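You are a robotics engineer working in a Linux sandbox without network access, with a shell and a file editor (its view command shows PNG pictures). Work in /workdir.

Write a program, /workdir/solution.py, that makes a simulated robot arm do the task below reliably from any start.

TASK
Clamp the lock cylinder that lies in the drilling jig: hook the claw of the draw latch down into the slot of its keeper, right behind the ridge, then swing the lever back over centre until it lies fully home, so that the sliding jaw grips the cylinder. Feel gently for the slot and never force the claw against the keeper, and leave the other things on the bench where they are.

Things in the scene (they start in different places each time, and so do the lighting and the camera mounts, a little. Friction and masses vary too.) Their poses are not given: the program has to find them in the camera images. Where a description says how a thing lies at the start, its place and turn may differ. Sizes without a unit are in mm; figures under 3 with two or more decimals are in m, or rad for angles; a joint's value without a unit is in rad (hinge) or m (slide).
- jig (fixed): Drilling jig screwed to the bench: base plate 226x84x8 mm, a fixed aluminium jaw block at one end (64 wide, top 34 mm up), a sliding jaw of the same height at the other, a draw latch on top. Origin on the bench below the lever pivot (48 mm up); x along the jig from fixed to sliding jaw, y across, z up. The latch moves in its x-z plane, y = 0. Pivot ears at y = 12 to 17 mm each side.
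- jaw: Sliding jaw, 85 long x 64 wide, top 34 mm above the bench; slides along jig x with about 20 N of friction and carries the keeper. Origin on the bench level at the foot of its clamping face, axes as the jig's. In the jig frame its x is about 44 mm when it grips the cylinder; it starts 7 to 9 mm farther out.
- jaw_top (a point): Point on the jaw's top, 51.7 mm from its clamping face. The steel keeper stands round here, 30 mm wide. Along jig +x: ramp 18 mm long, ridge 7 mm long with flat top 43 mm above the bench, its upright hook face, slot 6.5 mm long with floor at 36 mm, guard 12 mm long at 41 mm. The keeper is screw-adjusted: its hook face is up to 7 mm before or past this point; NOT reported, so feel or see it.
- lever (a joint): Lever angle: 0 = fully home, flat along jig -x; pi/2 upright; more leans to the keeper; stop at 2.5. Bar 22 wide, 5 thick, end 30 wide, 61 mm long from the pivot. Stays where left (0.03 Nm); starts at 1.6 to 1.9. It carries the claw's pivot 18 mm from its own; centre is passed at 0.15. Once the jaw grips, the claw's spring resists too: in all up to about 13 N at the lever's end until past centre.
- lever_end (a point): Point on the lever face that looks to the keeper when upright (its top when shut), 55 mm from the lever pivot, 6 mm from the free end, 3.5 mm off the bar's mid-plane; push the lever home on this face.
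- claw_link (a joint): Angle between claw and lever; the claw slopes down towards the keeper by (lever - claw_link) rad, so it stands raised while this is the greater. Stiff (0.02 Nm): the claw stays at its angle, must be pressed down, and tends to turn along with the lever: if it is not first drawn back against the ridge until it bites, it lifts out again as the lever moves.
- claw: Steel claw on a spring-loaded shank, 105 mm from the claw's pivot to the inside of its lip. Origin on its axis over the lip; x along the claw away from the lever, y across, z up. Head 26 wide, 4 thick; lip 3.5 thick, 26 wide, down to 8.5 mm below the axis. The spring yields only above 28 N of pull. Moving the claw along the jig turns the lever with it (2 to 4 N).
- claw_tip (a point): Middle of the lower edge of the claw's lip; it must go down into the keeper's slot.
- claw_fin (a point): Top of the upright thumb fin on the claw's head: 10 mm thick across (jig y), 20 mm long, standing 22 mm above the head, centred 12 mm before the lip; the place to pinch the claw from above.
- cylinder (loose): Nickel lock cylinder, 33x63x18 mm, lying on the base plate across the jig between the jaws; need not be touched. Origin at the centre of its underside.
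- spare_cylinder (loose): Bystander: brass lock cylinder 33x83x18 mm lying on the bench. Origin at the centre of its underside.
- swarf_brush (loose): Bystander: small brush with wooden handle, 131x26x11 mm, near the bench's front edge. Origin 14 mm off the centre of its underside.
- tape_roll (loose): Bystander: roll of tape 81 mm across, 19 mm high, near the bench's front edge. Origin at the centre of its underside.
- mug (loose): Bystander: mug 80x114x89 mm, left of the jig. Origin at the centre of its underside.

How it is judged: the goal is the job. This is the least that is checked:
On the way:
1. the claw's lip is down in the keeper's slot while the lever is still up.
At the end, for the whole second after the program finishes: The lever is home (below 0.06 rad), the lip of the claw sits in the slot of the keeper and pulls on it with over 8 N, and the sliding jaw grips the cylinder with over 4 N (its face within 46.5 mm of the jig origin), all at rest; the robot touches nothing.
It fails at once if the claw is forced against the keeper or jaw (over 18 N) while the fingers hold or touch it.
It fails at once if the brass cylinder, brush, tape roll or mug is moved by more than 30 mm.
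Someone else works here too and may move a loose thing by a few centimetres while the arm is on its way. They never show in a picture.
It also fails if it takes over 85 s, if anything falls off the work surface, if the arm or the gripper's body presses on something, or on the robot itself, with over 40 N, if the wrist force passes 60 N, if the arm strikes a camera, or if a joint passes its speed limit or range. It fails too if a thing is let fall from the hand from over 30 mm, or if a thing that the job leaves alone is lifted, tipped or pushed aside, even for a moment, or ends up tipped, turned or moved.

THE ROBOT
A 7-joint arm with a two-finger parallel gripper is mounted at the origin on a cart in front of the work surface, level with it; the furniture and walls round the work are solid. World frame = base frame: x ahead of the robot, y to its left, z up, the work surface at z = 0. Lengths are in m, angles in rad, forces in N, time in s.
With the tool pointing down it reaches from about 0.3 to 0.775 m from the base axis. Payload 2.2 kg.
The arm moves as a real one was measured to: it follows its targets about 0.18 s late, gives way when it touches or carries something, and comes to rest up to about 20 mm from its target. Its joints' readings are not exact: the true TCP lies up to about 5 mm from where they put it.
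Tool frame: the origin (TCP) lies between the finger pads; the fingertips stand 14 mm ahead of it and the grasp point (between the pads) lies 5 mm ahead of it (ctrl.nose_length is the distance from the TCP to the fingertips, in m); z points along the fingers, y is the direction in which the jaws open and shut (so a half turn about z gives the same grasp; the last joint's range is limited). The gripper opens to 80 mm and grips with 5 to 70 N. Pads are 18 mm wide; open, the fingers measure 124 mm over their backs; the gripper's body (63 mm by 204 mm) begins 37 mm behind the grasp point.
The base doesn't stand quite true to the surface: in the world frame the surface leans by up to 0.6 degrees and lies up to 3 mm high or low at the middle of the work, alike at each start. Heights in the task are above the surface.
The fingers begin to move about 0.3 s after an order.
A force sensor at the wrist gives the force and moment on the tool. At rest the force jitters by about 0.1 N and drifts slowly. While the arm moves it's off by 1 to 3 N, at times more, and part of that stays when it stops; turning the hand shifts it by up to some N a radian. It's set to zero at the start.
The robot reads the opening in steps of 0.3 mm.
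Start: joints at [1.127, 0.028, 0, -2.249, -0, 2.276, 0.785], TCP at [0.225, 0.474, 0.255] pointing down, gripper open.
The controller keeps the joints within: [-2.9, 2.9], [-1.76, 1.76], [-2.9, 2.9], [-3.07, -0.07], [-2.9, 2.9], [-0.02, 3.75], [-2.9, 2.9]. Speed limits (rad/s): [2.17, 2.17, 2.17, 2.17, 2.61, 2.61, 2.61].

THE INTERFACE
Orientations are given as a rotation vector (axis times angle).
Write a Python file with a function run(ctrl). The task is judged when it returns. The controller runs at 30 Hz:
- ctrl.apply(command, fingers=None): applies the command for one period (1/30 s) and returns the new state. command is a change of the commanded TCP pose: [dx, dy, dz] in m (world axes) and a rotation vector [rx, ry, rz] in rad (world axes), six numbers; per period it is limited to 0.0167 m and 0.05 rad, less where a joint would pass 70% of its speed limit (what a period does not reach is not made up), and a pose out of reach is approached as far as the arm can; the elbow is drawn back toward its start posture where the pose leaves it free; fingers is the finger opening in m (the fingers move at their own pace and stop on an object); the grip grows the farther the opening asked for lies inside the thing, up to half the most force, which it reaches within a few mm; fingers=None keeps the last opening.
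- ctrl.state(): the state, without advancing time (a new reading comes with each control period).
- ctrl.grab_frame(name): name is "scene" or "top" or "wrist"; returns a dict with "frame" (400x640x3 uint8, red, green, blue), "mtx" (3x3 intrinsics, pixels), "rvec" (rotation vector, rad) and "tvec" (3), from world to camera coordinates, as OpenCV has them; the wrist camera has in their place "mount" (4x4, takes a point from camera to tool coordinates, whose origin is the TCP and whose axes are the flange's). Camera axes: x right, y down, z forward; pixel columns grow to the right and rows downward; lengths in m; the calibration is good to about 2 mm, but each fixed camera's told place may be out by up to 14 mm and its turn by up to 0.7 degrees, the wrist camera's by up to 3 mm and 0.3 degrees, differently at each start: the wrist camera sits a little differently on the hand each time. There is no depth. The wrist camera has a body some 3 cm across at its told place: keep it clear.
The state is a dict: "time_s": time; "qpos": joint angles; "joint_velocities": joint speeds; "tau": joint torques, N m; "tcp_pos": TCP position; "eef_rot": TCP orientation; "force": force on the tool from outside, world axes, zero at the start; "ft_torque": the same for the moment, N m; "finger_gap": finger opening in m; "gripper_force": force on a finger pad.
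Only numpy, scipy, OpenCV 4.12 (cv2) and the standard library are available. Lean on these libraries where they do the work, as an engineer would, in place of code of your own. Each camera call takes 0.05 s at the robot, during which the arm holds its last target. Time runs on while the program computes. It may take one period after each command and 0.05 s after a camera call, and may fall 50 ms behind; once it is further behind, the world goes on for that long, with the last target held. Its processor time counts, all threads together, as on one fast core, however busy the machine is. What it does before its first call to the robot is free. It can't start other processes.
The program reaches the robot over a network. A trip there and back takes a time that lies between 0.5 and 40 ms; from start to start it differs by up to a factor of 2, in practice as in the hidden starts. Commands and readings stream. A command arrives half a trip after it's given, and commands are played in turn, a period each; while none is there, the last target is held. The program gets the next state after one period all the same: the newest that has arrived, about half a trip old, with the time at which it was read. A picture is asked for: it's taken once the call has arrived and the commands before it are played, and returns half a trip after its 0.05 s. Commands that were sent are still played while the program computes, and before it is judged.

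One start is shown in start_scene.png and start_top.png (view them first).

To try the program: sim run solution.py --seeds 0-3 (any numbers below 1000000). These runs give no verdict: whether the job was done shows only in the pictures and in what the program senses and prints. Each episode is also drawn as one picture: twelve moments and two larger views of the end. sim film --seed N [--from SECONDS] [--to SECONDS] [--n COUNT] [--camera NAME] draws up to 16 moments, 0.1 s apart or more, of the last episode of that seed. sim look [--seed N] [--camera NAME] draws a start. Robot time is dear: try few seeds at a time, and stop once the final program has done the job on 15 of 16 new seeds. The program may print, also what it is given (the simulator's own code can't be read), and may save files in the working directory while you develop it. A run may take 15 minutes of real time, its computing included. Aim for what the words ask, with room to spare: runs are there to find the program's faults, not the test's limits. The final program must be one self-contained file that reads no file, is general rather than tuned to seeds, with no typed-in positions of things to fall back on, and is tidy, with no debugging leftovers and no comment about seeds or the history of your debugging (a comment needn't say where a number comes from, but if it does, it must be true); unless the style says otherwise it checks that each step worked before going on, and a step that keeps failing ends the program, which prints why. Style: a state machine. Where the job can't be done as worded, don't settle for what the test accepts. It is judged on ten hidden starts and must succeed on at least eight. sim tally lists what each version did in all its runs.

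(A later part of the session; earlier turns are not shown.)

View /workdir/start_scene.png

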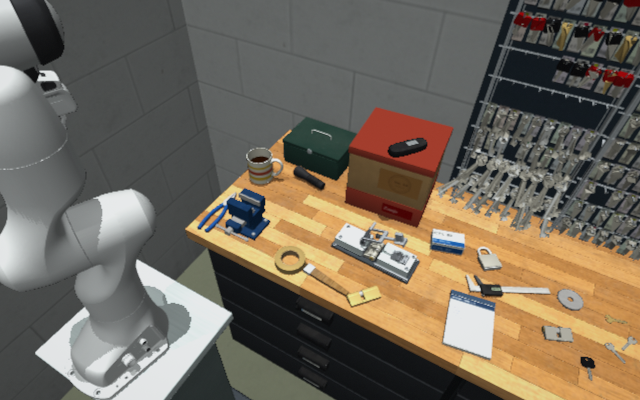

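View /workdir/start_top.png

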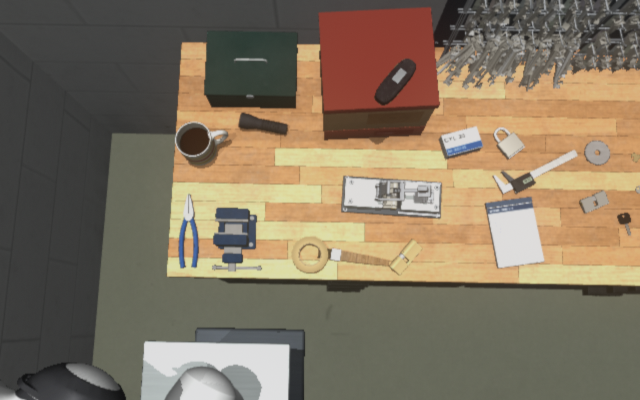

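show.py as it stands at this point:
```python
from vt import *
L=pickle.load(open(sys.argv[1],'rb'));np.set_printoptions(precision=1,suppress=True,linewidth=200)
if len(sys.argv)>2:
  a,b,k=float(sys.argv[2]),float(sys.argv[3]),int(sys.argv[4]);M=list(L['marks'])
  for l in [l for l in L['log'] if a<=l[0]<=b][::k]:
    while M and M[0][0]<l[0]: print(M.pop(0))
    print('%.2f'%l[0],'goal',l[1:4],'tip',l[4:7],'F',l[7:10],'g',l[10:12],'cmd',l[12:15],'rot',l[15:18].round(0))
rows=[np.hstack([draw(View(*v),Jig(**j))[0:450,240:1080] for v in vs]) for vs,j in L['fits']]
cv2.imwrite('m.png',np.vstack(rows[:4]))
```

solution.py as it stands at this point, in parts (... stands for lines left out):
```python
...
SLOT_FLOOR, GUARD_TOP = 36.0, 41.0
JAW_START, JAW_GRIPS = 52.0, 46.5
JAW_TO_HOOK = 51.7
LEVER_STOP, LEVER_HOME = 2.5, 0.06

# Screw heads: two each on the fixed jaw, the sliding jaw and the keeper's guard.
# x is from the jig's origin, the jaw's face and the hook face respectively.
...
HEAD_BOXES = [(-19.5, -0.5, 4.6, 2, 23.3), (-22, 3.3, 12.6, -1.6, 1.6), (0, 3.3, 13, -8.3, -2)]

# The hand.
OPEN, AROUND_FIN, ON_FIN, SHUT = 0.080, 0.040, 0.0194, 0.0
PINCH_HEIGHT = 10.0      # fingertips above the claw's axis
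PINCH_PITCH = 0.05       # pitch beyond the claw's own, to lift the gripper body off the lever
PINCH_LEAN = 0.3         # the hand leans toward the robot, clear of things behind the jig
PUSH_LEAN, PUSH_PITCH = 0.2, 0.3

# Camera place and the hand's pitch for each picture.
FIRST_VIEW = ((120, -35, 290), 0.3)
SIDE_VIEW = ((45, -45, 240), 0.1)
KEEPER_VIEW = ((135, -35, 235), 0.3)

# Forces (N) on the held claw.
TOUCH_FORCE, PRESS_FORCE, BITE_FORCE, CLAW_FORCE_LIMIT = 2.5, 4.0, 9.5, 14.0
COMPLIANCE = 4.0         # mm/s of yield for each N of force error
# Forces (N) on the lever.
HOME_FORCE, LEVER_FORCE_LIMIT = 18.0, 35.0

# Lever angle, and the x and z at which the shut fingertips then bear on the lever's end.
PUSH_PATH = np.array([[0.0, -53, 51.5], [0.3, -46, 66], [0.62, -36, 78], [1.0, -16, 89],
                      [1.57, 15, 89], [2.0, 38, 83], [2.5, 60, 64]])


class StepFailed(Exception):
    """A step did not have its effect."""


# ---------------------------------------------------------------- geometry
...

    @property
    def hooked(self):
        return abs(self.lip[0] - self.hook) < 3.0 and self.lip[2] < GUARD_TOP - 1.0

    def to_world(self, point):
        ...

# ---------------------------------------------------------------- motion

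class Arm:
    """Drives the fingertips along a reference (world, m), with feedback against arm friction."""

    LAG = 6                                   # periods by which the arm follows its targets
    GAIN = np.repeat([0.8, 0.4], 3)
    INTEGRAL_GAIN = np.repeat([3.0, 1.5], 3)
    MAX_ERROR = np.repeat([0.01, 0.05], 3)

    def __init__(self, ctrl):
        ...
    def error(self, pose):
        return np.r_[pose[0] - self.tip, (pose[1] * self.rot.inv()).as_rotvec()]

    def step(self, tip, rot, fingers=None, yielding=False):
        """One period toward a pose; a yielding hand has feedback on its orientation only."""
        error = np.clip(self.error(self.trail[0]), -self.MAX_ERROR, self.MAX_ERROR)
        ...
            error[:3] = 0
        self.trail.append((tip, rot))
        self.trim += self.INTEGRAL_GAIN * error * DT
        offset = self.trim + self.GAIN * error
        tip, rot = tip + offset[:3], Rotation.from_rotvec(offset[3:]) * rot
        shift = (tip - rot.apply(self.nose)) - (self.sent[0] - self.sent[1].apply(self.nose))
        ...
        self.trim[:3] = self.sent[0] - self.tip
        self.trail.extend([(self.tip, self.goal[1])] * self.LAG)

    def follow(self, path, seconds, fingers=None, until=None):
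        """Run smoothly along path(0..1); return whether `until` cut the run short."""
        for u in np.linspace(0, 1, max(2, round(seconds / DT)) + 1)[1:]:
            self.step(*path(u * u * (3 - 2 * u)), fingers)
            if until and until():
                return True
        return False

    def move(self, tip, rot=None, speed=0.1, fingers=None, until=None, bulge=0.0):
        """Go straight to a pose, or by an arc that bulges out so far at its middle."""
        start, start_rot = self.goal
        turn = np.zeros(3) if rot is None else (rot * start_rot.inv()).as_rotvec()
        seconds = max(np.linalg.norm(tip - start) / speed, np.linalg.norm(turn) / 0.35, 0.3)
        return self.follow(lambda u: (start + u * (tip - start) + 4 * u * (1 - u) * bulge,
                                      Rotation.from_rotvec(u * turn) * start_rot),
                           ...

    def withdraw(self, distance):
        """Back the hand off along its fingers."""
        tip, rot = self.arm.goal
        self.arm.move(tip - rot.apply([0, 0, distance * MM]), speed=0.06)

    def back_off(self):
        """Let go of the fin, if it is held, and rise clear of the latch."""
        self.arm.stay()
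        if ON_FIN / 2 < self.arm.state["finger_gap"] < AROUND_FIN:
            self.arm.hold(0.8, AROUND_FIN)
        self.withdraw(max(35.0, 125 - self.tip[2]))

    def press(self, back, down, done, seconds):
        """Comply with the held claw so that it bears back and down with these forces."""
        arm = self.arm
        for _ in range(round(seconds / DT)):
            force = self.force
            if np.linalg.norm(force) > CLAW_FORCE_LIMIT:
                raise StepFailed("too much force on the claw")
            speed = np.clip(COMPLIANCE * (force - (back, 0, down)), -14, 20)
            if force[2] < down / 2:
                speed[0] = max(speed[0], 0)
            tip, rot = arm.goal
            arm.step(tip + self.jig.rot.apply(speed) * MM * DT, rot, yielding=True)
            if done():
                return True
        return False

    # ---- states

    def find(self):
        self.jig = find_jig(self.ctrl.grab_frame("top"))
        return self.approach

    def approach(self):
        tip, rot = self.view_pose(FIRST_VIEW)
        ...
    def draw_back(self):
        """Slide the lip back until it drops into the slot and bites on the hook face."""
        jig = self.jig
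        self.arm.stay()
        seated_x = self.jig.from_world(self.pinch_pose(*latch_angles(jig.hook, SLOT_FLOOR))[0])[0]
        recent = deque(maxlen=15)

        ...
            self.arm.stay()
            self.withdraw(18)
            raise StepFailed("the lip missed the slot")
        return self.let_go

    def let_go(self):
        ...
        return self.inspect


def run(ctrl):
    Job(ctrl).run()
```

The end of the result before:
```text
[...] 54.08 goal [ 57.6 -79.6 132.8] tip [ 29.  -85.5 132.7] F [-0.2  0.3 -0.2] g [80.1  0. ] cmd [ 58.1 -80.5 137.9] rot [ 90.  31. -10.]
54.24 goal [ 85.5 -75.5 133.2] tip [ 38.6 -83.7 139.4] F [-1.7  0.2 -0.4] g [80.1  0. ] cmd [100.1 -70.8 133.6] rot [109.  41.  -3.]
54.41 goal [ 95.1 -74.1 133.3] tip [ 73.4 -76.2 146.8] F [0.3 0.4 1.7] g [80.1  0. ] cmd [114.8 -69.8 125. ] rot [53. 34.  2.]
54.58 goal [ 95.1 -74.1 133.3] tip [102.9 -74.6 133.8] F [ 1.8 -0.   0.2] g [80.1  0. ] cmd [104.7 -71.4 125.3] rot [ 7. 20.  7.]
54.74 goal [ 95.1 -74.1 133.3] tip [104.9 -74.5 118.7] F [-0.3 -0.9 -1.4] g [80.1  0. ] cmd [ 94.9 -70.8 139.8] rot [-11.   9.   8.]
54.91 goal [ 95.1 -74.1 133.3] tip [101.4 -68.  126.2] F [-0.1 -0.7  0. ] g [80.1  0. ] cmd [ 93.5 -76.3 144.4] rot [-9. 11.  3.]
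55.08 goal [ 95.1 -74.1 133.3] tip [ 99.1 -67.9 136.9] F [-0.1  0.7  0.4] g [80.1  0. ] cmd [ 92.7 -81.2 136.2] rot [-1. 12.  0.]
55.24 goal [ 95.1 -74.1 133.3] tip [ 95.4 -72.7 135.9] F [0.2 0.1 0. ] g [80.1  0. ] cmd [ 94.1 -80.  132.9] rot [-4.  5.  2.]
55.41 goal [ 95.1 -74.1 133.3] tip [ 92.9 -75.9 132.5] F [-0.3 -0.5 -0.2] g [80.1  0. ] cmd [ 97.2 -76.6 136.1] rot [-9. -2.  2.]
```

```bash
cd /workdir; python3 - <<'E'
s=open('solution.py').read()
def rep(a,b):
    global s
    assert a in s,a
    s=s.replace(a,b)
def between(a,b,t):
    global s
    i=s.index(a);j=s.index(b,i);s=s[:i]+t+s[j:]
rep("0.0194, 0.0","0.0197, 0.0")
rep("PUSH_LEAN, PUSH_PITCH = 0.2, 0.3\n","""PUSH_LEAN = 0.2
PUSH_PITCH = 0.2         # lifts the end of the gripper body that overhangs the bench
FINGER_HEEL = (-14.0, 0.0, 4.6)   # the shut fingers' outer corner, from their tips
PUSH_POINT = (53.0, 0.0, -3.5)    # where that corner bears, along and off the lever
""")
between("\n# Lever angle, and the x and z","\n\nclass StepFailed","")
rep("TOUCH_FORCE, PRESS_FORCE, BITE_FORCE, CLAW_FORCE_LIMIT = 2.5, 4.0, 9.5, 14.0","TOUCH_FORCE, PRESS_FORCE, BITE_FORCE, CLAW_FORCE_LIMIT = 2.0, 4.0, 8.5, 14.0")
rep("HOME_FORCE, LEVER_FORCE_LIMIT = 18.0, 35.0","HOME_FORCE, LEVER_FORCE_LIMIT = 14.0, 32.0")
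rep("COMPLIANCE = 4.0         # mm/s of yield for each N of force error\n","")
rep("    MAX_ERROR =","    COMPLIANCE = 0.004                        # m/s of yield for each N of unwanted force\n    MAX_ERROR =")
between("    def step(self","        offset = self.trim",'''    def step(self, tip, rot, fingers=None, give=0.0, hold_place=True):
        """One period toward a pose, the command also drifting at the velocity `give`.

        The feedback fades in fast moves, where the error is lag rather than friction.
        """
        error = np.clip(self.error(self.trail[0]), -self.MAX_ERROR, self.MAX_ERROR)
        speed = np.linalg.norm(tip - self.trail[0][0]) / (self.LAG * DT)
        error /= 1 + (speed / 0.06) ** 2
        error[:3] *= hold_place
        self.trail.append((tip, rot))
        self.trim += self.INTEGRAL_GAIN * error * DT
        self.trim[:3] += give * DT
''')
rep("seconds = max(np.linalg.norm(tip - start) / speed, np.linalg.norm(turn) / 0.35, 0.3)","seconds = 0.4 + max(np.linalg.norm(tip - start) / speed, np.linalg.norm(turn) / 0.45)")
between("    def follow(self","    def move(",'''    def follow(self, path, seconds, fingers=None, until=None):
        """Run smoothly along path(0..1); return whether `until` cut the run short."""
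        for u in ease(seconds):
            self.step(*path(u), fingers)
            if until and until():
                return True
        return False

''')
rep("class Arm:",'''def ease(seconds):
    """A smooth rise from 0 to 1, one value for each period."""
    u = np.linspace(0, 1, max(2, round(seconds / DT)) + 1)[1:]
    return u * u * (3 - 2 * u)


class Arm:''')
between("    def back_off(self","    # ---- states",'''    def back_off(self):
        """Take the load off, let go of the fin if it is held, and rise clear of the latch.

        A little of the load is kept, so that the claw is never nudged off the hook face.
        """
        arm = self.arm
        if np.linalg.norm(arm.force) > 4.0:
            self.press(2.0, 1.5, lambda: np.linalg.norm(arm.force) < 4.0, 2.5, limit=np.inf)
        if ON_FIN / 2 < arm.state["finger_gap"] < AROUND_FIN - 0.005:
            arm.hold(0.8, AROUND_FIN)
        self.withdraw(max(35.0, SAFE_HEIGHT - self.tip[2]))

    def press(self, back, down, done, seconds, limit=CLAW_FORCE_LIMIT):
        """Comply so as to bear back and down with these forces; return whether `done` came."""
        arm = self.arm
        for _ in range(round(seconds / DT)):
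            force = self.force
            if np.linalg.norm(force) > limit:
                raise StepFailed("too much force on the claw")
            give = np.clip(arm.COMPLIANCE * (force - (back, 0, down)), -0.015, 0.03)
            if force[2] < down / 2:
                give[0] = max(give[0], 0)
            arm.step(*arm.goal, give=self.jig.rot.apply(give), hold_place=False)
            arm.stay()
            if done():
                return True
        return False

''')
rep("        self.arm.stay()\n        seated_x","        seated_x")
rep("""        tip, rot = self.arm.goal
        self.arm.move(tip - rot.apply([0, 0, distance * MM]), speed=0.06)""","""        self.arm.stay()
        tip, rot = self.arm.goal
        self.arm.move(tip - rot.apply([0, 0, distance * MM]), speed=0.08)""")
rep("            self.arm.stay()\n            self.withdraw(18)\n","")
rep("# Camera place","SAFE_HEIGHT = 128.0      # fingertips clear the upright lever\n\n# Camera place")
between("        return self.let_go","def run(ctrl)",'''        return self.seat

    def seat(self):
        """Slacken so that the lip slides to the slot's floor, then make it bite again."""
        self.press(2.0, PRESS_FORCE + 1, lambda: False, 1.8)
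        if not self.press(BITE_FORCE, PRESS_FORCE, lambda: self.force[0] > BITE_FORCE - 1.5, 3.0):
            raise StepFailed("the lip does not bite")
        self.back_off()
        return self.inspect

    def shut_lever(self):
        """Roll the shut fingers along the arc of the lever's end, and press it home."""
        arm, jig = self.arm, self.jig
        rot = jig.hand(PUSH_LEAN, PUSH_PITCH)

        def on_arc(lever):
            return on_lever(PUSH_POINT, lever) - pitched(FINGER_HEEL, PUSH_PITCH)

        entry = on_arc(jig.lever) + pitched([0, 0, 14], min(jig.lever, np.pi / 2))
        arm.move(jig.to_world([entry[0], 0, SAFE_HEIGHT]), rot, fingers=SHUT)
        arm.hold(1.5, until=lambda: arm.state["finger_gap"] < 0.002)
        arm.settle(0.003)
        arm.zero_force()
        if arm.move(jig.to_world(entry), speed=0.04, until=self.pressing_over(8)):
            raise StepFailed("the fingers met something on the way to the lever")
        arm.settle(0.002)
        arm.move(jig.to_world(on_arc(jig.lever)), speed=0.025)
        sweep = jig.lever + (PAST_HOME - jig.lever) * ease(2.0 + 3.0 * jig.lever)
        for lever in np.r_[sweep, np.full(45, PAST_HOME)]:
            force, tip = self.force, self.tip
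            if force[2] > HOME_FORCE and tip[2] < PIVOT[2] + 6:
                self.back_off()
                return self.inspect
            if np.linalg.norm(force) > LEVER_FORCE_LIMIT:
                raise StepFailed("the lever resists too much")
            # The fingers do not slide on the lever, so yield to any force but the one that turns it.
            heel = tip + pitched(FINGER_HEEL, PUSH_PITCH) - PIVOT
            turning = np.array([heel[2], 0, -heel[0]]) / np.hypot(heel[0], heel[2])
            unwanted = force - turning * (turning @ force)
            arm.step(jig.to_world(on_arc(lever)), rot, give=arm.COMPLIANCE * jig.rot.apply(unwanted))
        raise StepFailed("the lever's stop was not felt")


''')
rep("LEVER_STOP, LEVER_HOME = 2.5, 0.06","LEVER_STOP, LEVER_HOME = 2.5, 0.06\nPAST_HOME = -0.05        # the push aims this far beyond the lever's seat")
rep("self.lip[2] < GUARD_TOP - 1.0","self.lip[2] < GUARD_TOP - 0.5")
open('solution.py','w').write(s)
E
sed -i 's/let_go/seat/' dbg_tail.py
cat > r.sh <<'E'
cat solution.py dbg_tail.py > dbg.py; sim run dbg.py --seeds $1 | grep -v drawn
E
sh r.sh 4;  python3 show.py d/r_510_250.pkl 19 52 6
```

View /workdir/m.png

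```text
seed 4: ran (59.51 s, 1.62 s of it while the program computed)
  peaks (forces smoothed over 0.04 s; joint_speed as a share of its limit): {'wrist_N': 32.77, 'joint_speed': 0.28}
  printed:
      support 52.1 slope -0.314 stretch 0.0 [ 510.4 -252.1   -3.8] [ -0.65   0.47 -73.37]
    11.7 s: lever 1.79 rad, lip at x 104.2 z 90.4, hook face 105.3, jaw 52.1
      support 39.3 slope 0.166 stretch 0.0 [ 510.2 -252.4   -3.6] [ -0.83   0.69 -73.38]
    37.3 s: lever 1.94 rad, lip at x 106.6 z 39.9, hook face 105.1, jaw 51.9
    shut_lever: the lever resists too much
      support 49.9 slope -0.014 stretch 11.0 [ 510.2 -252.2   -3.7] [ -0.86   0.64 -73.34]
    57.8 s: lever 0.04 rad, lip at x 98.0 z 39.7, hook face 98.1, jaw 44.7
    done: the lever is home and the jaw grips the cylinder
    /workdir/d/r_510_250.pkl find@0.0 approach@0.0 inspect@6.1 pinch@11.7 set_down@17.5 draw_back@22.7 seat@26.1 back_off@29.3 inspect@32.6 shut_lever@37.3 back_off@50.2 inspect@53.8
1 run
(0.0, 'find')
(0.0, 'approach')
(6.0917, 'inspect')
(11.7417, 'pinch')
(17.5333, 'set_down')
19.00 goal [98.2 -0.  83.4] tip [96.4 -0.2 86.4] F [-1.2  1.2 -1.4] g [20.  11.7] cmd [109.    2.9  85.5] rot [43.  7.  7.]
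19.20 goal [99.3 -0.  79.4] tip [97.8 -0.2 82.1] F [-1.3  1.  -2.1] g [20.  11.9] cmd [110.3   3.1  81.9] rot [39.  5.  5.]
19.40 goal [100.2  -0.   75.8] tip [99.1 -0.2 77.9] F [-1.4  0.6 -1.7] g [20. 12.] cmd [111.4   3.2  78.9] rot [34.  3.  4.]
19.60 goal [100.8  -0.   72.9] tip [100.   -0.2  74.2] F [-1.8  0.4 -2. ] g [20.  12.2] cmd [112.2   3.3  76.7] rot [27.  1.  3.]
19.80 goal [101.2  -0.   70.9] tip [100.6  -0.2  71.3] F [-2.3  0.1 -2.4] g [20.  12.3] cmd [112.7   3.4  75.5] rot [18. -1.  2.]
20.00 goal [101.3  -0.   70. ] tip [101.   -0.1  69.3] F [-2.4  0.4 -2.4] g [20.  12.5] cmd [112.9   3.5  75.5] rot [ 7. -4.  2.]
20.20 goal [101.3  -0.   70. ] tip [101.1   0.   68.6] F [-2.6  0.2 -2.5] g [20.  12.7] cmd [113.    3.4  76.4] rot [-2. -5.  1.]
20.40 goal [101.3  -0.   69.9] tip [101.1   0.1  68.6] F [-2.5 -0.2 -2.9] g [20.  12.8] cmd [113.2   3.3  77.2] rot [-2. -3.  1.]
20.60 goal [101.4  -0.   69.6] tip [101.1   0.2  68.7] F [-2.5 -0.3 -3.1] g [20. 13.] cmd [113.4   3.1  77.5] rot [ 0. -1.  1.]
20.80 goal [101.6  -0.   69. ] tip [101.1   0.1  68.9] F [-2.3 -0.3 -3.6] g [20.  13.7] cmd [113.9   3.1  77.1] rot [3. 1. 0.]
21.00 goal [101.8  -0.   68.2] tip [101.1   0.2  68.7] F [-2.3 -0.4 -3.8] g [20.  14.1] cmd [114.5   2.9  76.1] rot [ 5.  2. -0.]
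21.20 goal [102.1  -0.   67.2] tip [101.3   0.1  67.7] F [-2.7 -0.6 -3.6] g [20.  13.9] cmd [115.1   2.9  75.3] rot [ 6.  2. -0.]
21.40 goal [102.4  -0.   66.1] tip [101.4   0.1  66.7] F [-2.8 -0.4 -3.8] g [20. 14.] cmd [115.8   2.8  74.4] rot [ 7.  2. -1.]
21.60 goal [102.7  -0.   64.8] tip [101.6   0.1  65.6] F [-3.1 -0.6 -3.7] g [20. 14.] cmd [116.7   2.8  73.2] rot [ 8.  2. -1.]
21.80 goal [103.   -0.   63.4] tip [101.8   0.1  64.3] F [-3.4 -0.4 -3.7] g [20. 14.] cmd [117.6   2.7  72.1] rot [ 9.  1. -1.]
22.00 goal [103.3  -0.   62. ] tip [102.    0.1  62.9] F [-3.6 -0.3 -3.4] g [20. 14.] cmd [118.5   2.7  70.8] rot [ 9.  1. -1.]
22.20 goal [103.6   0.   60.5] tip [102.1   0.   62.8] F [-4.5 -0.7 -2.6] g [20.  17.2] cmd [119.6   2.6  68.8] rot [ 8.  0. -2.]
22.40 goal [103.8  -0.   59.1] tip [102.2  -0.   62.4] F [-5.5 -0.9 -1.1] g [20.  18.6] cmd [120.7   2.7  65.4] rot [ 9.  1. -3.]
22.60 goal [104.1  -0.   57.6] tip [102.4   0.1  62. ] F [-6.3 -1.7  0.9] g [20.3 22.1] cmd [122.    2.7  61.5] rot [10.  1. -4.]
(22.6667, 'draw_back')
22.80 goal [102.4   0.   61.9] tip [102.3   0.   62. ] F [-7.5 -2.5  2.9] g [20.3 24.7] cmd [119.2   1.5  61.9] rot [ 0. -1. -5.]
23.00 goal [102.3   0.   62. ] tip [102.3   0.   62. ] F [-7.  -2.3  2.2] g [20.3 25. ] cmd [116.7  -0.3  60.5] rot [-3. -0. -4.]
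23.20 goal [102.3   0.1  61.9] tip [102.3   0.1  61.9] F [-7.4 -2.9  3.2] g [20.3 25.1] cmd [113.7  -2.3  59.4] rot [-4.  1. -4.]
23.40 goal [102.2   0.   61.8] tip [102.2   0.   61.8] F [-6.2 -2.4  4. ] g [20.3 25.4] cmd [110.7  -4.5  59.1] rot [-6.  3. -3.]
23.60 goal [102.1  -0.   61.8] tip [102.1  -0.   61.8] F [-5.1 -1.7  4.7] g [20.3 25.7] cmd [107.7  -6.2  59.4] rot [-7.  4. -3.]
23.80 goal [102.1  -0.1  61.7] tip [102.1  -0.1  61.7] F [-4.2 -1.2  5.5] g [20.3 25.6] cmd [104.7  -7.4  60.2] rot [-7.  5. -2.]
24.00 goal [102.1  -0.2  61.7] tip [102.1  -0.2  61.7] F [-3.2  1.4  3.9] g [20.3 24.9] cmd [101.7  -7.3  60.8] rot [-4.  8.  1.]
24.20 goal [102.   -0.2  61.7] tip [102.   -0.2  61.7] F [-1.5  1.2  3.4] g [20.3 24.3] cmd [98.7 -6.2 60.6] rot [-1. 10.  2.]
24.40 goal [101.9  -0.1  61.7] tip [101.9  -0.1  61.7] F [-0.2  0.7  3.4] g [20.3 23.9] cmd [95.7 -5.4 60.1] rot [ 2. 11.  2.]
24.60 goal [101.8  -0.   61.7] tip [101.8  -0.   61.7] F [1.2 0.4 3.2] g [20.3 23.6] cmd [92.7 -4.9 59.5] rot [ 4. 12.  3.]
24.80 goal [101.6   0.   61.7] tip [101.6   0.   61.7] F [2.7 0.5 3.3] g [20.3 23.3] cmd [89.7 -4.6 58.9] rot [ 6. 12.  3.]
25.00 goal [101.5   0.1  61.7] tip [101.5   0.1  61.7] F [4.2 0.1 3.2] g [20.3 23.2] cmd [86.7 -4.3 58.3] rot [ 7. 13.  3.]
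25.20 goal [101.4   0.1  61.7] tip [101.4   0.1  61.7] F [5.5 0.3 3.2] g [20.3 23. ] cmd [83.8 -4.2 57.6] rot [ 9. 13.  3.]
25.40 goal [100.5  -0.   61.7] tip [100.2  -0.   61.7] F [ 5.8 -0.1  3.6] g [20.3 22.1] cmd [81.5 -4.  57.2] rot [ 9. 12.  2.]
25.60 goal [97.1 -0.7 59.9] tip [96.4 -0.7 59.3] F [6.7 1.  0.4] g [20.  14.7] cmd [80.  -4.1 56.2] rot [6. 7. 0.]
25.80 goal [96.4 -0.7 59.3] tip [96.4 -0.7 59.3] F [6.6 0.6 2.6] g [20. 16.] cmd [79.2 -3.5 54.7] rot [6. 7. 1.]
26.00 goal [96.4 -0.7 59.2] tip [96.3 -0.7 59.2] F [7.  0.1 3.6] g [20. 16.] cmd [77.8 -3.1 53.8] rot [6. 7. 1.]
(26.0667, 'seat')
26.20 goal [96.3 -0.6 59.1] tip [96.3 -0.7 59.1] F [8.  0.7 3.7] g [20.  15.9] cmd [80.4 -2.7 52.7] rot [6. 7. 1.]
26.40 goal [96.3 -0.7 59. ] tip [96.3 -0.8 59. ] F [7.5 1.5 4.3] g [20.  15.7] cmd [85.  -1.8 52.1] rot [7. 6. 1.]
26.60 goal [96.5 -0.8 59. ] tip [96.5 -0.8 58.9] F [5.7 1.2 4.1] g [20.  15.2] cmd [88.8 -0.7 51.4] rot [8. 6. 0.]
26.80 goal [96.6 -0.8 58.9] tip [96.6 -0.8 58.9] F [5.  1.3 3.1] g [20.  15.2] cmd [91.4  0.2 50.6] rot [ 8.  4. -1.]
27.00 goal [96.6 -0.8 58.9] tip [96.7 -0.8 58.8] F [3.7 0.9 3.1] g [20.  15.5] cmd [93.3  1.1 49. ] rot [ 5.  1. -2.]
27.20 goal [96.9 -0.7 57.7] tip [96.9 -0.6 57.5] F [3.1 0.6 3.3] g [20.  13.2] cmd [94.4  1.7 47.7] rot [ 1. -1. -3.]
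27.40 goal [97.1 -0.5 57. ] tip [97.1 -0.5 57. ] F [2.3 0.  4.9] g [20.  13.4] cmd [95.   1.9 47.3] rot [-1. -2. -3.]
27.60 goal [97.1 -0.5 57. ] tip [97.1 -0.5 57. ] F [ 2.2 -0.2  5.2] g [20.  13.4] cmd [95.1  1.8 47.4] rot [-1. -2. -3.]
27.80 goal [97.1 -0.6 57. ] tip [97.1 -0.5 57. ] F [ 2.1 -0.2  5.2] g [20.  13.4] cmd [95.2  1.6 47.6] rot [-1. -2. -3.]
28.00 goal [97.1 -0.6 57. ] tip [97.1 -0.6 57. ] F [ 2.  -0.1  5.4] g [20.  13.3] cmd [93.2  1.5 48.3] rot [-1. -2. -3.]
28.20 goal [97.1 -0.5 57. ] tip [97.1 -0.5 57. ] F [ 2.6 -0.5  5.1] g [20.  13.4] cmd [90.2  1.4 49.4] rot [-1. -2. -3.]
28.40 goal [97.  -0.5 57. ] tip [97.  -0.4 57. ] F [ 3.1 -1.1  4.9] g [20.  13.5] cmd [87.2  0.8 50.2] rot [-1. -2. -3.]
28.60 goal [97.  -0.4 57. ] tip [97.  -0.4 57. ] F [ 3.4 -1.7  4.7] g [20.  13.6] cmd [84.2 -0.2 50.9] rot [-2. -1. -2.]
28.80 goal [96.9 -0.4 57. ] tip [96.9 -0.4 57. ] F [ 4.7 -1.8  5. ] g [20.  13.8] cmd [81.2 -1.6 51.5] rot [-3. -1. -1.]
29.00 goal [96.8 -0.4 57. ] tip [96.8 -0.4 57. ] F [ 6.  -1.4  5. ] g [20. 14.] cmd [78.6 -3.  52.5] rot [-4. -1.  1.]
29.20 goal [96.8 -0.5 57. ] tip [96.8 -0.5 57. ] F [6.8 0.4 3.8] g [20.  13.7] cmd [76.9 -3.5 52.9] rot [-2.  1.  3.]
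(29.2667, 'back_off')
29.40 goal [96.7 -0.4 57. ] tip [96.7 -0.4 57. ] F [7.8 0.6 3.3] g [20.  13.4] cmd [79.4 -3.1 53.9] rot [0. 2. 4.]
29.60 goal [96.8 -0.4 57. ] tip [96.8 -0.5 57. ] F [7.5 0.6 2.6] g [20.  13.4] cmd [83.9 -2.7 55.1] rot [0. 2. 4.]
29.80 goal [96.8 -0.5 57. ] tip [96.8 -0.5 57. ] F [6.8 1.3 2.2] g [20.  13.3] cmd [88.  -1.9 55.9] rot [0. 2. 4.]
30.00 goal [97.  -0.5 57.1] tip [97.  -0.5 57.1] F [5.3 1.1 1.6] g [20.  13.2] cmd [91.4 -0.9 56.3] rot [0. 2. 5.]
30.20 goal [97.  -0.5 57.2] tip [97.1 -0.5 57.2] F [4.2 1.  0.8] g [20.  13.2] cmd [93.5 -0.1 56.2] rot [0. 2. 4.]
30.40 goal [97.1 -0.5 57.2] tip [97.1 -0.5 57.3] F [ 4.   1.6 -0.8] g [20.  13.3] cmd [95.3  1.1 54.9] rot [0. 0. 3.]
30.60 goal [97.1 -0.5 57.2] tip [97.1 -0.5 57.2] F [3.  0.7 0.5] g [20.  13.6] cmd [96.1  1.7 54.1] rot [-2. -2.  2.]
30.80 goal [97.1 -0.5 57.2] tip [97.1 -0.5 57.2] F [2.6 0.4 0.8] g [20.  13.7] cmd [96.   1.6 54.1] rot [-3. -2.  2.]
31.00 goal [97.1 -0.5 57.2] tip [93.7 -0.3 55.6] F [-0.2 -0.2  0.5] g [34.2  0. ] cmd [99.1  1.7 55.6] rot [-12.  -9.  -4.]
31.20 goal [97.1 -0.5 57.2] tip [93.7 -0.3 55.4] F [0.3 0.  0.2] g [40.  0.] cmd [101.9   1.   57. ] rot [-11.  -9.  -4.]
31.40 goal [95.1 -1.4 56.7] tip [95.9 -1.2 55.9] F [ 0.4 -0.4  0.1] g [40.  0.] cmd [101.6   1.5  58.4] rot [-9. -9. -1.]
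31.60 goal [97.  -3.9 64.6] tip [96.5 -0.9 56.4] F [ 0.3 -0.3  0.2] g [40.  0.] cmd [102.7  -1.5  66.5] rot [-8. -8. -1.]
31.80 goal [100.   -8.1  77.8] tip [98.9 -0.7 59.4] F [ 0.  -0.3 -0.5] g [40.  0.] cmd [105.6  -7.1  82.6] rot [-4. -4. -0.]
32.00 goal [103.5 -13.   93.2] tip [103.1  -3.7  73.1] F [ 0.6  0.  -0.3] g [40.  0.] cmd [108.6 -13.3  99.8] rot [-2. -4. -1.]
32.20 goal [106.8 -17.6 107.8] tip [108.6  -8.9  92.9] F [-0.3 -0.  -0.4] g [40.  0.] cmd [110.6 -19.1 114.4] rot [-2. -2. -1.]
32.40 goal [109.3 -21.1 118.7] tip [112.7 -13.8 109. ] F [0.7 0.3 0.4] g [40.  0.] cmd [110.8 -24.1 125.2] rot [-2. -1. -1.]
32.60 goal [110.3 -22.5 123. ] tip [114.6 -17.5 119.6] F [ 0.6 -0.8  0.3] g [40.  0.] cmd [108.1 -28.4 129.7] rot [-2. -1. -0.]
(32.6, 'inspect')
32.80 goal [104.7 -26.6 123.6] tip [112.3 -21.6 123.7] F [0.3 0.2 0.6] g [40.  0.] cmd [102.2 -32.2 129.7] rot [-9. -7.  0.]
33.00 goal [ 90.4 -37.  125.2] tip [104.8 -26.3 123.6] F [ 0.8 -0.8 -0.2] g [44.7  0. ] cmd [ 88.8 -42.2 131.4] rot [-32. -22.  -1.]
33.20 goal [ 71.5 -50.9 127.4] tip [ 93.7 -34.6 124.1] F [ 0.4  0.7 -0.4] g [64.1  0. ] cmd [ 68.8 -56.8 133.9] rot [-43. -26.   4.]
33.40 goal [ 52.  -65.2 129.5] tip [ 75.9 -48.6 126.3] F [ 0.9  0.2 -0.1] g [79.2  0. ] cmd [ 48.2 -71.8 136.3] rot [-46. -25.   5.]
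33.60 goal [ 35.7 -77.1 131.4] tip [ 54.7 -63.5 129.6] F [-0.8 -0.8 -0.3] g [80.1  0. ] cmd [ 30.9 -84.3 138.1] rot [-42. -23.   4.]
33.80 goal [ 26.8 -83.6 132.4] tip [ 35.8 -77.1 132.3] F [-0.3  0.2  0.5] g [80.1  0. ] cmd [ 21.1 -91.7 138.7] rot [-31. -19.   4.]
34.00 goal [ 26.1 -84.1 132.4] tip [ 24.4 -86.8 133.8] F [-0.1 -0.5  0.1] g [80.1  0. ] cmd [ 22.5 -89.4 137.4] rot [-14. -13.   3.]
34.20 goal [ 26.1 -84.1 132.4] tip [ 23.3 -88.8 134.2] F [ 0.1 -0.3 -0.2] g [80.1  0. ] cmd [ 25.5 -84.8 136.1] rot [-5. -9.  3.]
34.40 goal [ 26.1 -84.1 132.4] tip [ 23.  -87.3 134.5] F [ 0.5 -0.4 -0.2] g [80.1  0. ] cmd [ 27.2 -83.2 134.7] rot [-2. -8.  1.]
34.60 goal [ 26.1 -84.1 132.4] tip [ 22.6 -85.9 134.8] F [ 0.3 -0.2  0.1] g [80.1  0. ] cmd [ 29.7 -83.1 133.1] rot [-1. -5.  1.]
35.13 goal [ 29.7 -83.6 132.5] tip [ 23.4 -86.7 134.3] F [ 0.2 -0.2 -0.1] g [80.1  0. ] cmd [ 34.1 -80.8 132.4] rot [10. -1.  1.]
35.33 goal [ 45.1 -81.4 132.7] tip [ 26.7 -85.5 134.5] F [-0.1 -0.2 -0.5] g [80.1  0. ] cmd [ 49.9 -79.  132.8] rot [53. 14.  2.]
35.53 goal [ 65.9 -78.3 132.9] tip [ 38.9 -82.7 135.6] F [-0.3 -0.2  0.3] g [80.1  0. ] cmd [ 72.4 -75.9 132.8] rot [71. 24.  6.]
35.73 goal [ 85.  -75.6 133.2] tip [ 59.7 -78.  137.4] F [-0.1  0.2 -0.3] g [80.1  0. ] cmd [ 93.4 -73.3 132. ] rot [64. 31.  5.]
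35.93 goal [ 94.9 -74.2 133.3] tip [ 82.  -75.7 135.5] F [1.5 0.2 0. ] g [80.1  0. ] cmd [106.1 -71.7 130.8] rot [38. 28. -2.]
36.13 goal [ 95.1 -74.1 133.3] tip [ 97.2 -74.  131.2] F [ 0.5 -0.4 -0.1] g [80.1  0. ] cmd [104.  -71.5 133. ] rot [ 7. 22. -8.]
36.33 goal [ 95.1 -74.1 133.3] tip [ 99.3 -72.9 129.4] F [0.2 0.  0.2] g [80.1  0. ] cmd [ 98.8 -73.2 137. ] rot [-2. 15. -7.]
36.53 goal [ 95.1 -74.1 133.3] tip [ 98.9 -72.7 129.6] F [ 0.3 -0.1  0.1] g [80.1  0. ] cmd [ 96.8 -74.  139.3] rot [-2. 12. -5.]
36.73 goal [ 95.1 -74.1 133.3] tip [ 98.5 -72.3 131.7] F [ 0.3 -0.2 -0.1] g [80.1  0. ] cmd [ 95.  -75.3 139.6] rot [-2. 10. -4.]
36.93 goal [ 95.1 -74.1 133.3] tip [ 98.5 -72.3 133.2] F [ 0.3 -0.1  0. ] g [80.1  0. ] cmd [ 93.1 -76.5 138.6] rot [-2.  9. -3.]
(37.3333, 'shut_lever')
37.86 goal [ 93.4 -72.1 132.8] tip [ 96.5 -73.1 131.9] F [ 0.3 -0.2 -0.2] g [80.1  0. ] cmd [ 91.4 -74.9 139.3] rot [-7.  7. -3.]
38.06 goal [ 87.  -61.7 132.1] tip [ 95.4 -71.5 132.8] F [ 0.5 -0.6 -0.1] g [79.5  0. ] cmd [ 84.4 -63.8 138.1] rot [-23.  13.   0.]
38.26 goal [ 77.3 -45.9 131.1] tip [ 87.7 -61.9 133.2] F [ 0.6 -0.9  0.3] g [62.5  0. ] cmd [ 74.6 -47.1 136.6] rot [-44.  12.  -1.]
38.46 goal [ 66.6 -28.5 129.9] tip [ 76.5 -43.6 132. ] F [-0.2 -0.1  0.1] g [42.8  0. ] cmd [ 63.9 -29.8 135.2] rot [-47.  11.  -2.]
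38.66 goal [ 57.  -12.7 128.8] tip [ 64.4 -24.7 130.5] F [ 0.2 -0.1 -0.2] g [22.8  0. ] cmd [ 54.6 -14.5 134.1] rot [-42.   7.  -4.]
38.86 goal [ 50.5  -2.3 128.2] tip [ 53.9  -9.1 129.9] F [ 0.1 -0.8 -0.4] g [3.1 0. ] cmd [ 48.9  -4.6 132.9] rot [-32.   3.  -5.]
39.06 goal [ 49.1  -0.  128. ] tip [ 47.4   0.8 129.8] F [-0.1  0.2  0.2] g [0.3 0. ] cmd [ 49.8  -4.1 131.3] rot [-17.  -3.  -7.]
39.26 goal [ 49.1  -0.  128. ] tip [ 47.6   1.2 128.8] F [-0.1 -0.   0.2] g [0.3 0. ] cmd [ 50.9  -5.3 130.9] rot [-8. -3. -5.]
39.46 goal [ 49.1  -0.  128. ] tip [ 49.9  -1.4 128.3] F [ 0.4 -0.5  0.3] g [0.3 0. ] cmd [ 49.   -2.7 131.2] rot [-6. -4.  0.]
39.66 goal [ 49.1  -0.  127.4] tip [ 49.1  -0.  128.4] F [ 0.   0.6 -0.1] g [0.3 0. ] cmd [ 49.   -2.9 130.4] rot [-4. -3. -2.]
39.86 goal [ 49.1  -0.  123.2] tip [ 48.4   0.5 127.7] F [-0.2  0.3  0.1] g [0.3 0. ] cmd [ 49.9  -3.9 125.8] rot [-3. -2. -3.]
40.06 goal [ 49.1  -0.  116.1] tip [ 48.3  -1.4 125.5] F [ 0.  -0.   0.1] g [0.3 0. ] cmd [ 50.2  -2.8 116.7] rot [-0. -3.  0.]
40.26 goal [ 49.1  -0.  107.7] tip [ 47.6  -2.2 119.7] F [-0.   0.2  0.1] g [0.3 0. ] cmd [ 51.   -1.4 105.5] rot [ 2. -3.  3.]
40.46 goal [49.1  0.  99.5] tip [ 47.1  -1.8 108.2] F [0.  0.3 0.2] g [0.3 0. ] cmd [51.9 -0.8 96.9] rot [ 2. -5.  6.]
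40.66 goal [49.1  0.  92.8] tip [46.8 -2.2 97.8] F [-0.3  0.5 -0.4] g [0.3 0. ] cmd [53.2  0.4 91.5] rot [ 2. -8. 10.]
40.86 goal [49.1  0.  89.2] tip [46.9 -2.5 92.3] F [ 0.2 -0.  -0.1] g [0.3 0. ] cmd [54.7  2.1 87.7] rot [ 3. -9. 13.]
41.06 goal [49.1  0.  88.9] tip [46.9 -2.3 89.2] F [-0.1  0.  -0.1] g [0.3 0. ] cmd [56.1  3.7 86.9] rot [ 3. -9. 14.]
41.26 goal [49.1  0.  88.9] tip [48.1 -1.1 88.4] F [ 0.3  0.2 -0.1] g [0.3 0. ] cmd [56.4  3.9 87.8] rot [ 3. -7. 14.]
41.46 goal [49.1  0.  88.9] tip [49.1 -0.4 89. ] F [ 0.3  0.2 -0. ] g [0.3 0. ] cmd [55.8  3.6 87.5] rot [ 4. -5. 12.]
41.66 goal [47.6 -0.  88.9] tip [49.1 -0.4 88.9] F [ 0.1  0.2 -0.1] g [0.3 0. ] cmd [54.2  3.8 87.5] rot [ 5. -4.  9.]
41.86 goal [43.9  0.  88.9] tip [48.9 -0.2 88.8] F [ 0.2  0.2 -0.1] g [0.3 0. ] cmd [49.2  4.  87.6] rot [ 5. -4.  7.]
42.06 goal [39.6 -0.  88.9] tip [46.9  1.8 89. ] F [-0.1 -0.2  0.3] g [0.3 0. ] cmd [42.   2.5 87.5] rot [ 4. -3.  3.]
42.26 goal [36.2 -0.  88.9] tip [42.4  3.1 87. ] F [0.5 0.2 0.3] g [0.3 0. ] cmd [36.4 -0.2 88.7] rot [ 1. -5. -3.]
42.46 goal [35.1 -0.  88.9] tip [38.4  2.1 83.6] F [-0.   0.2 -0.2] g [0.3 0.6] cmd [34.  -1.3 93.8] rot [ 1. -6. -4.]
42.66 goal [34.9 -0.  89. ] tip [38.1  1.5 86.7] F [ 1.5  0.3 -0.5] g [0.3 0.6] cmd [31.7 -1.6 95. ] rot [ 6. -3. -4.]
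42.86 goal [34.3  0.  89.3] tip [37.5  0.8 89. ] F [ 2.4  1.3 -1.2] g [0.3 1.1] cmd [29.8 -1.  93.7] rot [ 8. -2. -4.]
43.06 goal [33.3  0.  89.7] tip [37.4  0.9 88.9] F [ 2.9  0.7 -0.4] g [0.3 1.4] cmd [27.  -0.8 94.9] rot [ 8. -1. -3.]
43.26 goal [32.   0.  90.2] tip [36.8  0.9 89.2] F [ 4.1  0.7 -1.5] g [0.3 2.1] cmd [23.7 -0.7 96.4] rot [ 8.  1. -1.]
43.46 goal [30.4  0.  90.8] tip [36.2  0.9 89.5] F [ 5.5  1.  -2.3] g [0.3 2.9] cmd [19.4 -0.5 97.8] rot [9. 3. 1.]
43.66 goal [28.5 -0.  91.4] tip [35.   0.9 90. ] F [ 6.7  1.2 -2.5] g [0.3 3.3] cmd [14.3 -0.1 99.3] rot [9. 4. 2.]
43.86 goal [26.3  0.  92.1] tip [31.2  0.9 91.4] F [ 6.9  1.4 -3.1] g [0.3 3.2] cmd [10.8  0.5 99.7] rot [7. 4. 0.]
44.06 goal [23.8 -0.  92.7] tip [27.5  0.9 92.5] F [ 6.7  0.8 -2.3] g [0.3 3.3] cmd [ 8.2  0.8 99.4] rot [ 5.  3. -2.]
44.26 goal [21.1  0.  93.2] tip [25.1  0.9 93.1] F [ 7.   0.3 -1.9] g [0.3 3.3] cmd [ 4.5  0.9 99.4] rot [ 4.  3. -2.]
44.46 goal [18.   0.  93.6] tip [22.   0.9 93.7] F [ 6.8  0.2 -1.5] g [0.3 3.4] cmd [ 0.6  0.5 99.3] rot [ 3.  3. -2.]
44.66 goal [14.8 -0.  93.8] tip [18.2  0.8 94.3] F [ 7.1  0.7 -0.8] g [0.3 3.3] cmd [-2.7  0.3 99. ] rot [ 3.  3. -3.]
44.86 goal [11.4  0.  93.8] tip [16.1  0.8 94.6] F [ 7.9  0.6 -1.3] g [0.3 3.9] cmd [-7.   0.3 98. ] rot [ 5.  5. -2.]
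45.06 goal [ 7.9  0.  93.6] tip [14.1  0.8 94.7] F [ 8.3  0.2 -0.4] g [0.3 4.1] cmd [-13.4   0.3  97. ] rot [ 6.  7. -0.]
45.26 goal [ 4.2 -0.  93.1] tip [11.8  0.8 94.8] F [10.4  0.3  0. ] g [0.3 5.1] cmd [-19.7   0.1  95.4] rot [ 9. 10.  1.]
45.46 goal [ 0.5 -0.  92.4] tip [ 7.6  0.7 94.5] F [10.8  0.1  0.6] g [0.3 5.2] cmd [-26.    0.   93.6] rot [ 9. 10.  1.]
45.66 goal [-3.3 -0.  91.3] tip [ 2.1  0.7 93.6] F [10.8  0.1  1. ] g [0.3 5.4] cmd [-30.1  -0.3  91.1] rot [ 7.  9. -1.]
45.86 goal [-7.  0. 90.] tip [-2.7  0.7 92.3] F [10.8 -0.   2.1] g [0.3 5.1] cmd [-33.7  -0.6  88.4] rot [ 5.  8. -2.]
46.06 goal [-10.7  -0.   88.3] tip [-7.3  0.6 90.4] F [ 9.8 -0.   2.8] g [0.3 4.8] cmd [-37.   -0.9  85.7] rot [ 3.  6. -3.]
46.26 goal [-14.3  -0.   86.4] tip [-11.9   0.6  88. ] F [ 9.2 -0.2  2.8] g [0.3 4.4] cmd [-39.3  -1.3  82.9] rot [ 1.  4. -3.]
46.46 goal [-17.7  -0.   84.2] tip [-15.8   0.5  85.4] F [9.  0.9 1.5] g [0.3 3.9] cmd [-40.9  -1.4  79.7] rot [-0.  3. -3.]
46.66 goal [-20.9   0.   81.8] tip [-18.6   0.4  83.4] F [8.7 1.5 1.2] g [0.3 3.5] cmd [-42.4  -0.7  75. ] rot [ 1.  3. -3.]
46.86 goal [-23.9   0.   79.1] tip [-22.3   0.2  81.1] F [7.4 1.7 1.6] g [0.3 3. ] cmd [-43.    0.5  69.8] rot [-1.  1. -4.]
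47.06 goal [-26.7   0.   76.3] tip [-26.9   0.   77.8] F [6.1 0.9 1.7] g [0.3 2.6] cmd [-41.8   1.6  65.4] rot [-3. -3. -6.]
47.26 goal [-29.1  -0.   73.3] tip [-30.    0.1  72.8] F [4.3 0.1 2. ] g [0.3 1.7] cmd [-40.8   1.9  63.5] rot [-7. -7. -7.]
47.46 goal [-31.4   0.   70.2] tip [-32.4   0.1  68.8] F [3.  0.4 1.3] g [0.3 1.4] cmd [-40.1   1.9  62.5] rot [-9. -9. -7.]
47.66 goal [-33.3  -0.   67.1] tip [-33.3   0.1  66.6] F [2.5 0.4 0.9] g [0.3 1.2] cmd [-40.3   2.   60.1] rot [-8. -9. -5.]
47.86 goal [-34.9  -0.   64. ] tip [-34.3   0.1  64.1] F [2.1 0.8 0.7] g [0.3 1.4] cmd [-40.7   2.4  57.2] rot [-7. -8. -4.]
48.06 goal [-36.3  -0.   61. ] tip [-37.3   0.1  60.3] F [0.3 0.3 0.6] g [0.3 0. ] cmd [-40.4   2.8  55.5] rot [-10. -10.  -4.]
48.26 goal [-37.4   0.   58. ] tip [-39.4   0.5  57.6] F [-0.4 -1.4  2.6] g [0.3 1.4] cmd [-38.6   2.2  55. ] rot [ -9. -10.  -5.]
48.46 goal [-38.3   0.   55.2] tip [-39.4   0.5  57.5] F [-1.2 -1.   3.8] g [0.3 2.2] cmd [-40.3   0.8  51.3] rot [-8. -9. -3.]
48.66 goal [-39.   -0.   52.5] tip [-39.5   0.6  57. ] F [-1.8 -3.1  9.3] g [0.3 4.8] cmd [-43.2  -1.   47.1] rot [-5. -5. -0.]
48.86 goal [-39.5  -0.   50.1] tip [-39.7   0.6  56.8] F [-0.7 -2.6 11.5] g [0.3 5.9] cmd [-46.9  -3.7  42. ] rot [1. 1. 4.]
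49.06 goal [-39.8   0.   47.9] tip [-39.9   0.5  56.5] F [ 0.5 -2.3 14.3] g [0.3 7.4] cmd [-50.   -6.   35.7] rot [7. 7. 7.]
49.26 goal [-40.  -0.  46.] tip [-40.    0.5  56.2] F [ 0.9 -2.5 17.6] g [0.3 9.1] cmd [-53.3  -8.2  28.8] rot [11. 11. 10.]
49.46 goal [-40.2   0.   44.4] tip [-40.1   0.5  56. ] F [ 1.5 -2.4 21.8] g [ 0.3 11.1] cmd [-56.8 -10.4  21.3] rot [13. 14. 12.]
49.66 goal [-40.3   0.   43.1] tip [-40.2   0.4  55.7] F [ 2.1 -2.3 25.4] g [ 0.3 13. ] cmd [-60.5 -12.4  15.1] rot [15. 18. 13.]
49.86 goal [-40.3  -0.   42.2] tip [-40.4   0.4  55.5] F [ 2.9 -2.2 28.3] g [ 0.3 14.3] cmd [-64.2 -14.4   9.2] rot [16. 21. 11.]
50.06 goal [-40.3  -0.   41.7] tip [-40.5   0.3  55.4] F [ 4.1 -1.9 30.8] g [ 0.3 15.4] cmd [-67.6 -16.3   3.7] rot [17. 23. 11.]
(50.1917, 'back_off')
50.26 goal [-40.6   0.2  55.3] tip [-40.6   0.2  55.3] F [ 5.1 -1.3 32.1] g [ 0.3 16.2] cmd [-69.  -17.4  10.1] rot [18. 24. 10.]
50.46 goal [-40.5   0.3  55.4] tip [-40.5   0.3  55.5] F [ 5.  -0.7 28.6] g [ 0.3 14.1] cmd [-66.4 -18.2  16.1] rot [18. 24. 10.]
50.66 goal [-40.6   0.1  55.6] tip [-40.6   0.1  55.7] F [ 6.6  2.7 23.7] g [ 0.3 11.4] cmd [-63.7 -18.   22.1] rot [17. 24. 10.]
50.86 goal [-40.6   0.1  56.1] tip [-40.7  -0.   56.2] F [ 8.8  5.1 15.6] g [0.6 7.3] cmd [-59.2 -15.   28.1] rot [11. 20.  9.]
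51.06 goal [-41.9  -0.8  56.5] tip [-42.1  -0.9  56.6] F [ 7.1  4.4 11.8] g [0.3 5.6] cmd [-54.3 -11.2  34.1] rot [-3.  7.  4.]
51.26 goal [-42.8  -1.4  56.8] tip [-42.8  -1.5  56.9] F [5.1 3.5 8.8] g [0.3 4.2] cmd [-50.9  -8.   40.1] rot [-11.  -2.  -4.]
51.46 goal [-43.2  -1.7  57.1] tip [-43.2  -1.7  57.1] F [3.9 2.5 6.8] g [0.3 3.2] cmd [-48.9  -5.6  45.2] rot [-15.  -6.  -9.]
51.66 goal [-43.4  -1.8  57.3] tip [-43.4  -1.8  57.3] F [3.5 1.8 5.1] g [0.3 2.5] cmd [-47.5  -3.9  48.9] rot [-16.  -8. -11.]
51.86 goal [-43.3  -1.8  57.3] tip [-43.3  -1.7  57.4] F [2.9 1.2 4.4] g [0.3 2.2] cmd [-46.5  -2.6  51.4] rot [-16.  -8. -12.]
```

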